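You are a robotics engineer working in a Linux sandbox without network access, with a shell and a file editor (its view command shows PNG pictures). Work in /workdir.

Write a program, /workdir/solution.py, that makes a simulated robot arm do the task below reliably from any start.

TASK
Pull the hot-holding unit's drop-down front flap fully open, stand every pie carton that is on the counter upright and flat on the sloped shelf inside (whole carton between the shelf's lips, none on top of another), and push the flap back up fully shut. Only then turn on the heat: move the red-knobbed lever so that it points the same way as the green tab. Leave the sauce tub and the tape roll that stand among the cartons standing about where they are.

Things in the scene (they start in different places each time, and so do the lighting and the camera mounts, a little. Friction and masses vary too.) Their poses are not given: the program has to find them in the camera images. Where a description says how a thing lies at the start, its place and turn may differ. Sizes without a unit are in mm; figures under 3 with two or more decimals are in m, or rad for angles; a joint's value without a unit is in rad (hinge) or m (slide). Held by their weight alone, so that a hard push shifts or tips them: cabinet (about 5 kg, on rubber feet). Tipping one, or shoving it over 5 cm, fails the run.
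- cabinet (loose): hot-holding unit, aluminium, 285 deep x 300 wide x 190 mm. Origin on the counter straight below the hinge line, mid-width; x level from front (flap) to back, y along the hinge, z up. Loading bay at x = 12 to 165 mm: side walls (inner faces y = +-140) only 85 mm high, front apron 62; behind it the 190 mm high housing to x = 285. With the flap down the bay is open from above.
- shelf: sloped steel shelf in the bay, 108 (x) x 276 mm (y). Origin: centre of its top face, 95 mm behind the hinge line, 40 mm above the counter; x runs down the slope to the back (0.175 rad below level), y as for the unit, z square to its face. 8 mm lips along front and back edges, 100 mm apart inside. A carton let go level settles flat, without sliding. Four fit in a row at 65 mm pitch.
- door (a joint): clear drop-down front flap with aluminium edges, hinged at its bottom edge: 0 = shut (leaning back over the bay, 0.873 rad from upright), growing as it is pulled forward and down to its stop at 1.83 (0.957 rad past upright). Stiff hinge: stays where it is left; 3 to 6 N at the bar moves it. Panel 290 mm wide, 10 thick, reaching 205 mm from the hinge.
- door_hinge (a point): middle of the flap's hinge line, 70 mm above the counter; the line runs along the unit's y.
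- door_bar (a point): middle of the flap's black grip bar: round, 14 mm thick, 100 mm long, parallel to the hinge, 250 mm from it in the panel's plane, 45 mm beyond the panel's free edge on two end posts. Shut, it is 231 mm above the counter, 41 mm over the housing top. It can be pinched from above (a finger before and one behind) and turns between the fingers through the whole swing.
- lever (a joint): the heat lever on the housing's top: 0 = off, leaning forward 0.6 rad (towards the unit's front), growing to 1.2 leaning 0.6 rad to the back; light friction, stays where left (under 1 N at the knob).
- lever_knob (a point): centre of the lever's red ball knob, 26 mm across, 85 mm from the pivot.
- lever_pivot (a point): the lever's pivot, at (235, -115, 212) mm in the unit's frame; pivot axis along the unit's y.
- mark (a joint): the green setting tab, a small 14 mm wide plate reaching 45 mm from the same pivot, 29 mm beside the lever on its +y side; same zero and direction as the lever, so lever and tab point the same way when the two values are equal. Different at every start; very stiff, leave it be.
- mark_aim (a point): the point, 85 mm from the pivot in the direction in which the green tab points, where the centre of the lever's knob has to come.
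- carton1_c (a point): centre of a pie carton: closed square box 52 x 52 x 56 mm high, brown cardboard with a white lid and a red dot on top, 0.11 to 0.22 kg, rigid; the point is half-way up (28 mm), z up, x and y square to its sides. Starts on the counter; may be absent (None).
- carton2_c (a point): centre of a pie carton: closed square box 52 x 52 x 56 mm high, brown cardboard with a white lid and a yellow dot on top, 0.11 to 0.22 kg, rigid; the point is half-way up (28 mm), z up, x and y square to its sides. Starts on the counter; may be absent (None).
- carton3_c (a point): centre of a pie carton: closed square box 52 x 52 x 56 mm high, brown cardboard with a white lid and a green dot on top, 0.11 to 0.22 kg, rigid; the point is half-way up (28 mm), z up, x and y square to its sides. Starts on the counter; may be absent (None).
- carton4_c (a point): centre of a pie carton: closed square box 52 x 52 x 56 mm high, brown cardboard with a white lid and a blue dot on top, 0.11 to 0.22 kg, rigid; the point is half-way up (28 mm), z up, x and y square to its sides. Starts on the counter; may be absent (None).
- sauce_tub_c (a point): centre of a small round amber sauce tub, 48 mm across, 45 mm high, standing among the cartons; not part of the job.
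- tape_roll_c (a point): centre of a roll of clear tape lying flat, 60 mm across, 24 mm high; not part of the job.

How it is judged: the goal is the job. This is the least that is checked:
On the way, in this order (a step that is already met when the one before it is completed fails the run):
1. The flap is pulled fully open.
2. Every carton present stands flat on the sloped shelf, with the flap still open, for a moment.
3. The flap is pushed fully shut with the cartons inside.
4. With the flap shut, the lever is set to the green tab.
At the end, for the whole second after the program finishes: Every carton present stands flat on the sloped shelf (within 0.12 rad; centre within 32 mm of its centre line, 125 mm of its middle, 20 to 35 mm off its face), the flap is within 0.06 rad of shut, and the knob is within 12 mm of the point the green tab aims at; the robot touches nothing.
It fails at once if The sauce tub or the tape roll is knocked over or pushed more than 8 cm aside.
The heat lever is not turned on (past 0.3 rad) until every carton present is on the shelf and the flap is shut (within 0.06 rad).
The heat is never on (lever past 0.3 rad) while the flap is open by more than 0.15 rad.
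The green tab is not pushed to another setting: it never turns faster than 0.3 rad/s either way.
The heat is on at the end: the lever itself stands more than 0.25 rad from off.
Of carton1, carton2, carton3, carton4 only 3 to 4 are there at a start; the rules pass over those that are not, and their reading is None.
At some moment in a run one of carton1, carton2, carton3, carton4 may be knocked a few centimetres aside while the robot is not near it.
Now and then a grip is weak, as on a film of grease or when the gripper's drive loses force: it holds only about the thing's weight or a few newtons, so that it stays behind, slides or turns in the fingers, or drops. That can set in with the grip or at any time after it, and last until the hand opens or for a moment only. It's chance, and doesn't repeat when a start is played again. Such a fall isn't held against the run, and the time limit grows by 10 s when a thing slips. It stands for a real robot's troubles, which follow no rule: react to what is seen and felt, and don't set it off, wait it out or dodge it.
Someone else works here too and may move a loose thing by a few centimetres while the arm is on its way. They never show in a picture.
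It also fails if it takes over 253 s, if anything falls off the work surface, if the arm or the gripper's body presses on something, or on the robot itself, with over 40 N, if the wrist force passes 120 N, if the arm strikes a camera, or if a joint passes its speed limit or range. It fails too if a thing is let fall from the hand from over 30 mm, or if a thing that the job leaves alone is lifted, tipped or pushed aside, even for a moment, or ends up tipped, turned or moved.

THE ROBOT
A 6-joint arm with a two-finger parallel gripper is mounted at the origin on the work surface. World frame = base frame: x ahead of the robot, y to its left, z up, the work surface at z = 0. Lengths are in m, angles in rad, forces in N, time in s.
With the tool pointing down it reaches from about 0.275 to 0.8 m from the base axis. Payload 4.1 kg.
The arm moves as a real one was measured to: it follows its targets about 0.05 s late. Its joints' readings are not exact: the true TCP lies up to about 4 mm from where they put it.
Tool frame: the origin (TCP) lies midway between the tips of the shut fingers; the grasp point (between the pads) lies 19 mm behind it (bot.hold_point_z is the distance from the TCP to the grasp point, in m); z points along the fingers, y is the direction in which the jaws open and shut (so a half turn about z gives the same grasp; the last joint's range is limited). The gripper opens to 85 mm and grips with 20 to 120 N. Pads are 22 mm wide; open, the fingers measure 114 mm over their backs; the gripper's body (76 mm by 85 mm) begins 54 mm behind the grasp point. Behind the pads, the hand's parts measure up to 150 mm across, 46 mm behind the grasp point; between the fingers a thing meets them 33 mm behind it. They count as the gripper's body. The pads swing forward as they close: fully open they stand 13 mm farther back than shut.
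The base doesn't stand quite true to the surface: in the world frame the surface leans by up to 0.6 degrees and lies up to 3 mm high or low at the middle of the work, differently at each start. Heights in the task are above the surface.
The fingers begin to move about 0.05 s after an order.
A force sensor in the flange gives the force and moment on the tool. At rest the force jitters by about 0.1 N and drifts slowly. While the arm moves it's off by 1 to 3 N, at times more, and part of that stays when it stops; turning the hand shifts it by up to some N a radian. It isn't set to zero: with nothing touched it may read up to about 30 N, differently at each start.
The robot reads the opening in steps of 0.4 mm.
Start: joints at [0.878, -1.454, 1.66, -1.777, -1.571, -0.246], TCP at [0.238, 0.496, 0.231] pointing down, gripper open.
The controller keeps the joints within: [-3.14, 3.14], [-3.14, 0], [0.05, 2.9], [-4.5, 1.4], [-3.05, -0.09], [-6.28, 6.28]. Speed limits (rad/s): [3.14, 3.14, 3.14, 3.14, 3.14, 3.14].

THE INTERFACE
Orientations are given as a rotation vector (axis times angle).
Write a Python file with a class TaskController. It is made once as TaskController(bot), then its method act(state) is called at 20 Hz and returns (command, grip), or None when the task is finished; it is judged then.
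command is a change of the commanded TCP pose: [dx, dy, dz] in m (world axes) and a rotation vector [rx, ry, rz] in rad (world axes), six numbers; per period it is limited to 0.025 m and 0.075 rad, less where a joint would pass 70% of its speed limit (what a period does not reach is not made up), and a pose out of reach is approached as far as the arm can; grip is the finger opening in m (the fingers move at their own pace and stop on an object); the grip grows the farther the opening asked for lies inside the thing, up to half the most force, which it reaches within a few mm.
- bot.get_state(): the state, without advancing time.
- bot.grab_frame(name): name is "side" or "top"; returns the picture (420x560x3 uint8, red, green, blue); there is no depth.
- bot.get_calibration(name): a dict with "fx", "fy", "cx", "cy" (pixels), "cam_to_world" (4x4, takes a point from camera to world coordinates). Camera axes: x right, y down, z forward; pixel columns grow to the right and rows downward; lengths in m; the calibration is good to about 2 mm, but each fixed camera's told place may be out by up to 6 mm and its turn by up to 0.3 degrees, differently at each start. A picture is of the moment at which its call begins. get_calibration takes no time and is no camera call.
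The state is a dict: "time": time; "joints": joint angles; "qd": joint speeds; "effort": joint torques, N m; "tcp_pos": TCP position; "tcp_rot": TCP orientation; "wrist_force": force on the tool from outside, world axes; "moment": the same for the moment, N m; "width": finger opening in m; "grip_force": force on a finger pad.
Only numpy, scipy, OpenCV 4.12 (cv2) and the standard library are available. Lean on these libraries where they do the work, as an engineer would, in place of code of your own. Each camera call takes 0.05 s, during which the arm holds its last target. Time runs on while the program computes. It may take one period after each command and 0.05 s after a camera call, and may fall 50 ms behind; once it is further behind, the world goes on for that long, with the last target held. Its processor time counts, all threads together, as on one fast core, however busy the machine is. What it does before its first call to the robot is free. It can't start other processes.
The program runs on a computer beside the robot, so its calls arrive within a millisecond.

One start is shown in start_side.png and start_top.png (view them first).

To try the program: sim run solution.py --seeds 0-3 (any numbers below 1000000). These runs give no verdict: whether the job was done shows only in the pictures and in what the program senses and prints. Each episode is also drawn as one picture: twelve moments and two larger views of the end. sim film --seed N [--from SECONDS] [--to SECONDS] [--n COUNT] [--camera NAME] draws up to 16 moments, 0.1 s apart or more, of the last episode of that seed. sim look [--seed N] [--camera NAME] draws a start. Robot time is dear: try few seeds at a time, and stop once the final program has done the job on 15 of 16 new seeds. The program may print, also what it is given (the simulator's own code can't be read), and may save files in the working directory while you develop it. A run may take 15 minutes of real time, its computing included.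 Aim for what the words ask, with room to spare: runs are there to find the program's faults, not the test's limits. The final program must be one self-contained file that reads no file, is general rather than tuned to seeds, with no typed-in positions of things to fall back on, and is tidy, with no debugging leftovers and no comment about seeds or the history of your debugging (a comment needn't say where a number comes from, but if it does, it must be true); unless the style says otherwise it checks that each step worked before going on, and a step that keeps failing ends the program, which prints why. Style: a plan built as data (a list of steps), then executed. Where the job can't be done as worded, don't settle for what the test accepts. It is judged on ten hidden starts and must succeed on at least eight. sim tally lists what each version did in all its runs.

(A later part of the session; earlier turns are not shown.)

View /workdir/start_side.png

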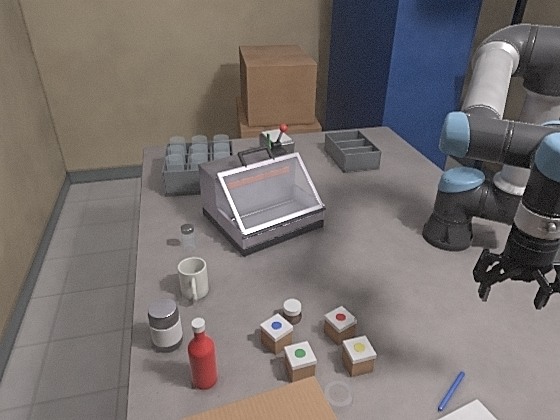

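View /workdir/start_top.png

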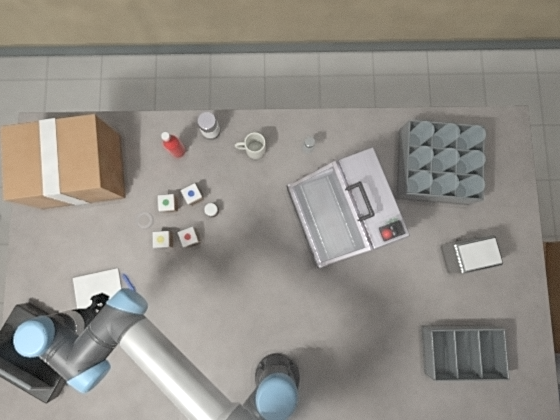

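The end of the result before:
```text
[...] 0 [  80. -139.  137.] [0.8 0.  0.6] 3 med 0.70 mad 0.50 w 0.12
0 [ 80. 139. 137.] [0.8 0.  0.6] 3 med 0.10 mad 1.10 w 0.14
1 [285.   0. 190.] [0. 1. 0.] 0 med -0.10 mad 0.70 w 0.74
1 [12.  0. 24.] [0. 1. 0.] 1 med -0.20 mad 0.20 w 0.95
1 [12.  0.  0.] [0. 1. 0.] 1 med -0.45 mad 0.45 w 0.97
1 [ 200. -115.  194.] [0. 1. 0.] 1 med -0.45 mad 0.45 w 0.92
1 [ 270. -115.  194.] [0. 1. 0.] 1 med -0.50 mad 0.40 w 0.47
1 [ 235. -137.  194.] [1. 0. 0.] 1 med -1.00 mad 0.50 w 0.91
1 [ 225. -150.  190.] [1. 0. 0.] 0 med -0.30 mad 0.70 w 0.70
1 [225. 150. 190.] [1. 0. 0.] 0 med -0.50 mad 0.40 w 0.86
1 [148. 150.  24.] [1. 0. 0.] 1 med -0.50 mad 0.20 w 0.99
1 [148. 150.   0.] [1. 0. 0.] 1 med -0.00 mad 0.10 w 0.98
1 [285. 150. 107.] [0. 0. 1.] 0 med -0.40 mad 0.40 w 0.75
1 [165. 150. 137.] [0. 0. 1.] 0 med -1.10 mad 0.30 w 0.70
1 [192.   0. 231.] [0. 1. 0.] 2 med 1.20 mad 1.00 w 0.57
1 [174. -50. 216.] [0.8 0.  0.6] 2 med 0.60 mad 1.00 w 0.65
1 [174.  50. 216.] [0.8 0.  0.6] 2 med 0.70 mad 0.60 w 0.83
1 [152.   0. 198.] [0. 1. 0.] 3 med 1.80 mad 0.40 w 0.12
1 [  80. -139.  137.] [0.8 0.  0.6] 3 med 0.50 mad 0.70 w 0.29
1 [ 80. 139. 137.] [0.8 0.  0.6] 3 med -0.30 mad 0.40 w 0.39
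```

```bash
cd /workdir; cat > src/d_arm.py <<'E'

# --------------------------------------------------------------------- arm

def hand_turn(yaw, tilt=0.0):
    """The hand pointing down with its jaws along `yaw`, then tilted about the jaw line."""
    return Rotation.from_euler("ZXZX", [yaw, tilt, np.pi / 2, np.pi])


def tip_setback(opening):
    """How far the finger tips stand behind the TCP at an opening."""
    return 13 * MM * (opening / FULL_OPENING) ** 2.4


FULL_OPENING = 85 * MM


class Arm:
    """Motions, as generators of one (command, grip) per period."""

    def __init__(self, state):
        self.state = state
        self.target = np.array(state["tcp_pos"])
        self.turn = Rotation.from_rotvec(state["tcp_rot"])
        self.opening = FULL_OPENING
        self.zero = np.array(state["wrist_force"])

    @property
    def position(self):
        return np.array(self.state["tcp_pos"])

    @property
    def pose(self):
        return rigid(self.state["tcp_pos"], self.state["tcp_rot"])

    @property
    def width(self):
        return self.state["width"]

    @property
    def force(self):
        return self.state["wrist_force"] - self.zero

    def step(self, target=None, turn=None):
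        target = self.target if target is None else np.array(target)
        turn = self.turn if turn is None else turn
        command = np.append(target - self.target, (turn * self.turn.inv()).as_rotvec())
        self.target, self.turn = target, turn
        yield command, self.opening

    def wait(self, seconds):
        for _ in range(round(seconds / PERIOD)):
            yield from self.step()

    def tare(self):
        readings = []
        for _ in range(3):
            yield from self.step()
            readings.append(self.state["wrist_force"])
        self.zero = np.mean(readings, axis=0)

    def settle(self):
        """Come to rest in free space, and make up any motion the controller left out."""
        yield from self.wait(0.2)
        goal, turn = self.target, self.turn
        actual = Rotation.from_rotvec(self.state["tcp_rot"])
        if np.linalg.norm(goal - self.position) > 2 * MM or (turn * actual.inv()).magnitude() > 0.02:
            yield from self.wait(0.3)
            self.target, self.turn = self.position, Rotation.from_rotvec(self.state["tcp_rot"])
            yield from self.move([goal], turn, speed=0.1)
            yield from self.wait(0.2)

    def grip(self, opening):
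        self.opening = opening
        widths = []
        while len(widths) < 5 or (np.ptp(widths[-3:]) > 0.5 * MM and len(widths) < 40):
            yield from self.step()
            widths.append(self.width)

    def move(self, points, turn=None, speed=0.35, stop=None):
        """Go through points, rounding the corners.  Returns True if `stop` cut it short."""
        points = np.vstack([self.target, *points])
        start = self.turn
        swing = np.zeros(3) if turn is None else (turn * start.inv()).as_rotvec()
        reached = np.append(0, np.cumsum(np.linalg.norm(np.diff(points, axis=0), axis=1) + 1e-9))
        count = int(max(reached[-1] / speed, np.linalg.norm(swing) / 1.2) / PERIOD) + 1
        ramp = np.hanning(5 + int(speed * 10))[1:-1]
        shares = np.pad(np.linspace(0, 1, count + 1), len(ramp) - 1, mode="edge")
        course = [shares] + [np.interp(shares * reached[-1], reached, axis) for axis in points.T]
        course = np.transpose([np.convolve(row, ramp / ramp.sum(), "valid") for row in course])
        for share, *point in course[1:]:
            yield from self.step(point, Rotation.from_rotvec(share * swing) * start)
            if stop and stop():
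                return True
        return False

E
cat > src/x1.py <<'E'
import pickle,os
class TaskController:
    def __init__(s,bot):
        s.bot=bot; s.arm=None
    def snap(s):
        yield from s.arm.settle()
        d={'st':s.bot.get_state()}
        for n in('top','side'):
            d[n]=[s.bot.grab_frame(n) for _ in range(2)]; d[n+'_cal']=s.bot.get_calibration(n)
        s.L.append(d); print(np.round(s.arm.position-s.arm.target,4),np.round(s.arm.force,1),np.round(d['st']['joints'],2),d['st']['time'])
    def run(s):
        a=s.arm; s.L=[]
        yield from s.snap()
        for p,yaw in [((.3,.45,.3),-.5),((.55,.35,.25),-1.2),((.31,.08,.32),-1.2),((.55,.0,.35),-1.2),((.55,-.28,.36),-1.2),((.35,-.28,.36),-1.2),((.31,.08,.32),-1.2),((.32,.2,.1),-1.2)]:
            yield from a.move([p],hand_turn(yaw)); yield from s.snap()
        for w in(.06,.0,.085):
            t=a.state['time']; yield from a.grip(w); print(w,a.width,a.state['time']-t,a.state['grip_force'])
        pickle.dump(s.L,open('data/arm_%d.pkl'%int(s.L[0]['top_cal']['cam_to_world'][0,3]*1e5),'wb'))
    def act(s,st):
        if s.arm is None: s.arm=Arm(st); s.g=s.run()
        s.arm.state=st
        return next(s.g,None)
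E
cat src/a_head.py src/b_vis.py src/d_arm.py src/x1.py > dev.py; python3 -c "
exec(open('dev.py').read()); print(hand_turn(-.446).as_matrix().round(2), hand_turn(0,.3).as_matrix().round(2))"; sim run dev.py --seeds 0-1; ls data pics
```

```text
seed 0: stopped at 0.40 s: the program stopped with an error, or used up its computing time (0.4 s)
  peaks (forces smoothed over 0.04 s; joint_speed as a share of its limit): {'wrist_N': 0.01, 'joint_speed': 0.0}
  printed:
    Traceback (most recent call last):
      File "/workdir/dev.py", line 472, in act
        return next(s.g,None)
      File "/workdir/dev.py", line 465, in run
        yield from a.move([p],hand_turn(yaw)); yield from s.snap()
                              ~~~~~~~~~^^^^^
      File "/workdir/dev.py", line 361, in hand_turn
        return Rotation.from_euler("ZXZX", [yaw, tilt, np.pi / 2, np.pi])
               ~~~~~~~~~~~~~~~~~~~^^^^^^^^^^^^^^^^^^^^^^^^^^^^^^^^^^^^^^^
      File "scipy/spatial/transform/_rotation.pyx", line 1413, in scipy.spatial.transform._rotation.Rotation.from_euler
    ValueError: Expected axis specification to be a non-empty string of upto 3 characters, got ZXZX
    [0. 0. 0.] [-0.4 -0.1 -0.4] [ 0.88 -1.45  1.66 -1.78 -1.57 -0.25] 0.2
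seed 1: stopped at 0.40 s: the program stopped with an error, or used up its computing time (0.4 s)
  peaks (forces smoothed over 0.04 s; joint_speed as a share of its limit): {'wrist_N': 0.02, 'joint_speed': 0.0}
  printed:
    Traceback (most recent call last):
      File "/workdir/dev.py", line 472, in act
        return next(s.g,None)
      File "/workdir/dev.py", line 465, in run
        yield from a.move([p],hand_turn(yaw)); yield from s.snap()
                              ~~~~~~~~~^^^^^
      File "/workdir/dev.py", line 361, in hand_turn
        return Rotation.from_euler("ZXZX", [yaw, tilt, np.pi / 2, np.pi])
               ~~~~~~~~~~~~~~~~~~~^^^^^^^^^^^^^^^^^^^^^^^^^^^^^^^^^^^^^^^
      File "scipy/spatial/transform/_rotation.pyx", line 1413, in scipy.spatial.transform._rotation.Rotation.from_euler
    ValueError: Expected axis specification to be a non-empty string of upto 3 characters, got ZXZX
    [-0.  0. -0.] [-0.1 -0.1 -0.2] [ 0.88 -1.45  1.66 -1.78 -1.57 -0.25] 0.2
2 run
data:
s0.pkl
s1.pkl
s10.pkl
s11.pkl
s12.pkl
s13.pkl
s14.pkl
s15.pkl
s16.pkl
s17.pkl
s18.pkl
s19.pkl
s2.pkl
s20.pkl
s21.pkl
s22.pkl
s23.pkl
s3.pkl
s4.pkl
s5.pkl
s6.pkl
s7.pkl
s8.pkl
s9.pkl

pics:
c_side.png
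c_top.png
look_1.png
m_side0.png
m_side1.png
m_top0.png
m_top1.png
r.png
r2.png
z.png
z2.png
Traceback (most recent call last):
  File "<string>", line 2, in <module>
    exec(open('dev.py').read()); print(hand_turn(-.446).as_matrix().round(2), hand_turn(0,.3).as_matrix().round(2))
                                       ~~~~~~~~~^^^^^^^
  File "<string>", line 361, in hand_turn
  File "scipy/spatial/transform/_rotation.pyx", line 1413, in scipy.spatial.transform._rotation.Rotation.from_euler
ValueError: Expected axis specification to be a non-empty string of upto 3 characters, got ZXZX
```

```bash
cd /workdir; python3 - <<'E'
s=open('src/d_arm.py').read()
s=s.replace('''    return Rotation.from_euler("ZXZX", [yaw, tilt, np.pi / 2, np.pi])''','''    down = Rotation.from_matrix([[0, 1, 0], [1, 0, 0], [0, 0, -1]])
    return Rotation.from_euler("ZX", [yaw, tilt]) * down''')
open('src/d_arm.py','w').write(s)
E
cat src/a_head.py src/b_vis.py src/d_arm.py src/x1.py > dev.py; python3 -c "
exec(open('dev.py').read()); print(hand_turn(-.446).as_rotvec().round(2), hand_turn(0,.3).as_matrix().round(2))" && sim run dev.py --seeds 0-1; ls data/arm* pics
cat > m2.py <<'E'
import pickle,glob,cv2,numpy as np
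L=pickle.load(open(sorted(glob.glob('data/arm*'))[0],'rb'))
ims=[d[n][0][:,:,::-1] for d in L if d is not L[6] for n in('top','side')]
cv2.imwrite('pics/a.png',np.vstack([np.hstack(ims[i*4:i*4+4]) for i in range(4)]))
E
python3 m2.py
```

View /workdir/pics/a.png

```text
[2.66 1.68 0.  ] [[ 0.    1.    0.  ]
 [ 0.96  0.    0.3 ]
 [ 0.3   0.   -0.96]]
seed 0: ran (14.85 s)
  peaks (forces smoothed over 0.04 s; joint_speed as a share of its limit): {'wrist_N': 2.4, 'joint_speed': 0.34}
  printed:
    [0. 0. 0.] [-0.4 -0.1 -0.4] [ 0.88 -1.45  1.66 -1.78 -1.57 -0.25] 0.2
    [ 0. -0.  0.] [ 0.4  0.3 -0.7] [ 0.73 -1.49  1.53 -1.6  -1.57 -0.34] 1.15
    [ 0.0001 -0.     -0.0001] [ 4.4 -2.7 -0.1] [ 0.36 -1.22  1.31 -1.67 -1.57 -0.01] 2.6
    [-0. -0.  0.] [ 5.  -2.6 -0.6] [-0.18 -2.05  1.92 -1.43 -1.57 -0.55] 4.35
    [ 0.     -0.     -0.0001] [ 4.4 -2.9 -0.4] [-0.25 -1.47  1.37 -1.47 -1.57 -0.62] 5.75
    [-0.     -0.0001 -0.    ] [ 4.5 -2.1 -0.5] [-0.69 -1.3   1.14 -1.41 -1.57 -1.06] 7.25
    [-0.0001 -0.      0.0001] [ 5.3 -2.8  0.1] [-0.98 -1.72  1.59 -1.44 -1.57 -1.35] 8.5
    [-0.      0.0001  0.    ] [ 4.6 -3.  -0.1] [-0.18 -2.05  1.92 -1.43 -1.57 -0.55] 10.2
    [-0.      0.     -0.0001] [ 4.5 -2.9  0. ] [ 0.2  -1.76  2.32 -2.13 -1.57 -0.18] 11.6
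    0.06 0.060059999999999995 0.5500000000000007 0.0
    0.0 0.0 0.5999999999999996 0.0
    0.085 0.085085 0.8000000000000007 0.0
seed 1: ran (14.85 s)
  peaks (forces smoothed over 0.04 s; joint_speed as a share of its limit): {'wrist_N': 2.4, 'joint_speed': 0.34}
  printed:
    [-0.  0. -0.] [-0.1 -0.1 -0.2] [ 0.88 -1.45  1.66 -1.78 -1.57 -0.25] 0.2
    [ 0. -0.  0.] [-0.2  0.4 -0.2] [ 0.73 -1.49  1.53 -1.6  -1.57 -0.34] 1.15
    [ 0.0001 -0.     -0.0001] [-4.1 -0.4 -0.5] [ 0.36 -1.22  1.31 -1.67 -1.57 -0.01] 2.6
    [-0. -0.  0.] [-3.9 -0.   0.1] [-0.18 -2.05  1.92 -1.43 -1.57 -0.55] 4.35
    [ 0.     -0.     -0.0001] [-4.1 -0.4 -0. ] [-0.25 -1.47  1.37 -1.47 -1.57 -0.62] 5.75
    [-0.     -0.0001 -0.    ] [-4.1 -0.7 -0.1] [-0.69 -1.3   1.14 -1.41 -1.57 -1.06] 7.25
    [-0.0001 -0.      0.    ] [-2.7 -0.8  0.2] [-0.98 -1.72  1.59 -1.44 -1.57 -1.35] 8.5
    [-0.      0.0001 -0.    ] [-2.7 -1.4  0.6] [-0.18 -2.05  1.92 -1.43 -1.57 -0.55] 10.2
    [-0.      0.     -0.0001] [-3.4 -0.9  0.4] [ 0.2  -1.76  2.32 -2.13 -1.57 -0.18] 11.6
    0.06 0.060059999999999995 0.5500000000000007 0.0
    0.0 0.0 0.5999999999999996 0.0
    0.085 0.085085 0.8000000000000007 0.0
seed 0 drawn, picture: /workdir/pics/film_28_0.png
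seed 1 drawn, picture: /workdir/pics/film_28_1.png
2 run
data/arm_39597.pkl
data/arm_40262.pkl

pics:
c_side.png
c_top.png
film_28_0.png
film_28_1.png
look_1.png
m_side0.png
m_side1.png
m_top0.png
m_top1.png
r.png
r2.png
z.png
z2.png
```

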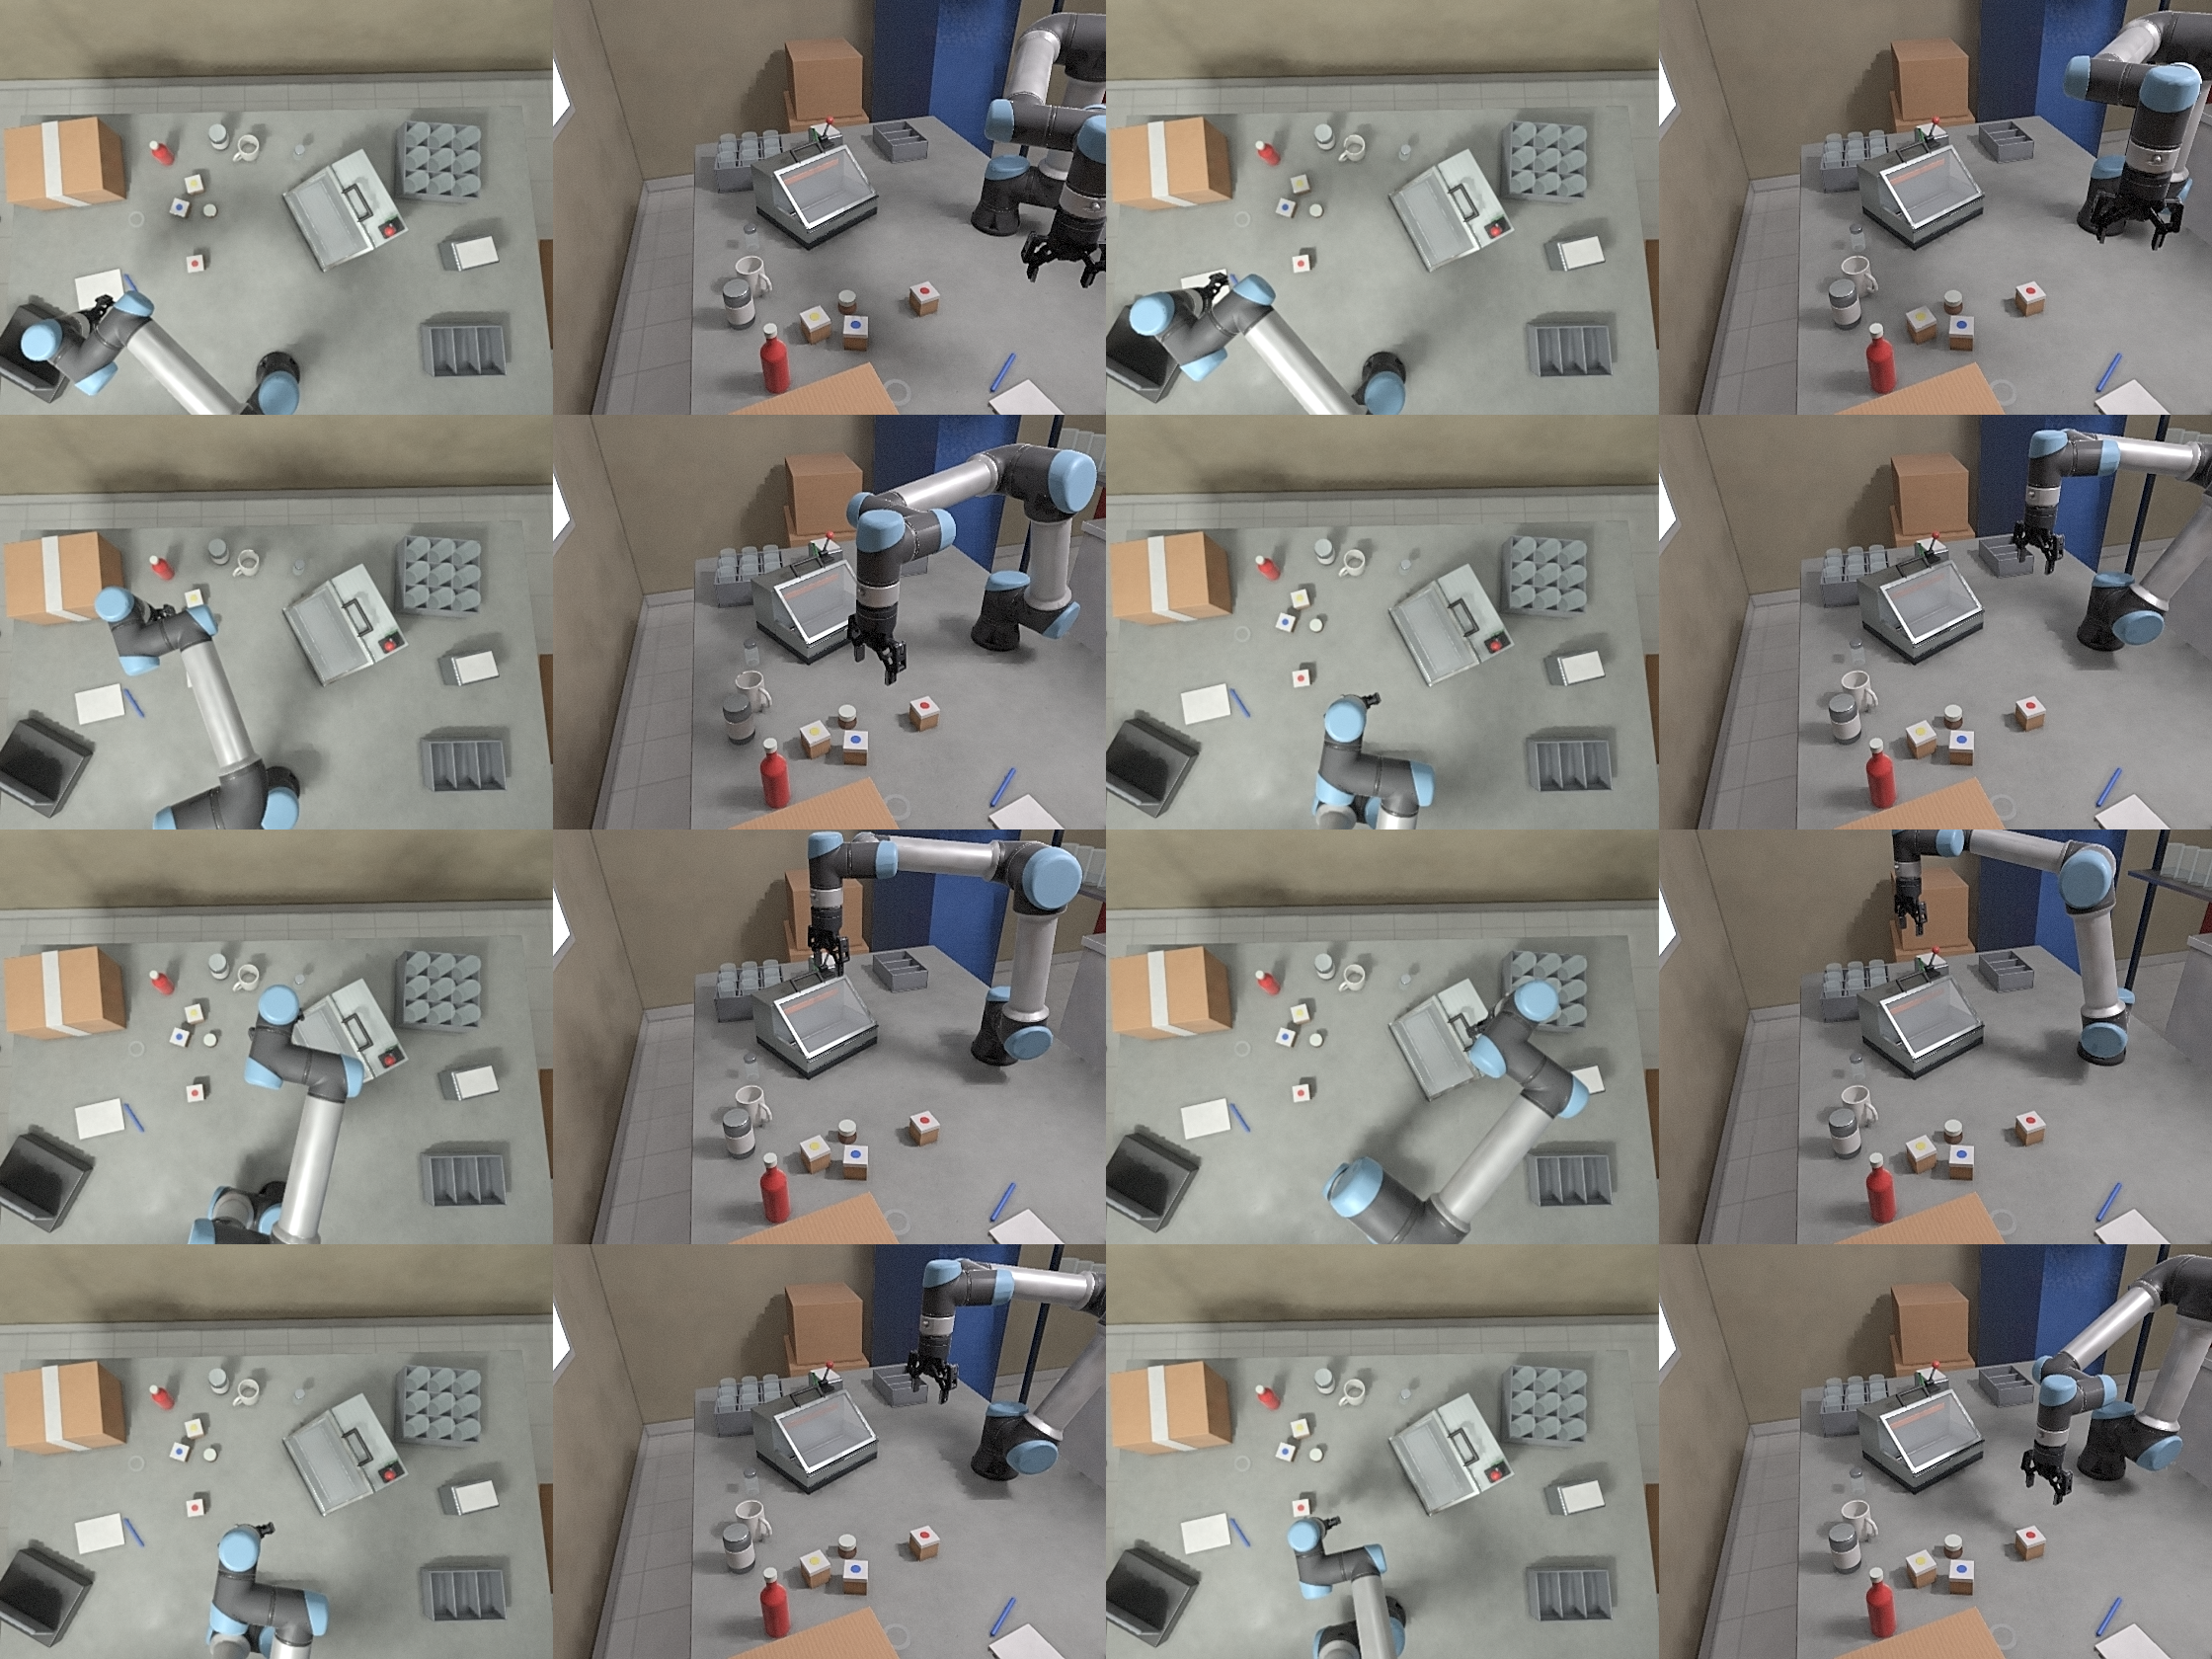

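```bash
cd /workdir; cat > m3.py <<'E'
import pickle,glob
exec(open('src/a_head.py').read()+open('src/b_vis.py').read())
T=[]
for f in sorted(glob.glob('data/arm*')):
  L=pickle.load(open(f,'rb'))
  for n in('top','side'):
    row=[]
    for d in L[:6]+L[8:]:
        cam=Camera(d[n+'_cal']); pose=rigid(d['st']['tcp_pos'],d['st']['tcp_rot'])
        c=cam.project(apply(pose,[0,0,-.32])); 
        A=np.array([[4,0,150-4*c[0]],[0,4,150-4*c[1]]],float)
        im=cv2.warpAffine(np.mean(d[n],0).astype(np.uint8)[:,:,::-1],A,(300,300),flags=cv2.INTER_CUBIC)
        for h,col in((.33,(0,0,255)),):
          for p in cam.project(apply(pose,np.c_[circle(.039,24),np.full(24,-h)])): cv2.circle(im,tuple((A@np.r_[p,1]).round().astype(int)),1,col,-1)
        row.append(im)
    T.append(np.hstack(row))
cv2.imwrite('pics/a.png',np.vstack(T))
q=L[0]['st']['joints']; print(.1625-.425*np.sin(q[1])-.3922*np.sin(q[1]+q[2])-.0997*np.cos(q[1]+q[2]+q[3])-L[0]['st']['tcp_pos'][2])
E
python3 m3.py
```

View /workdir/pics/a.png

```text
0.2728589938163463
```

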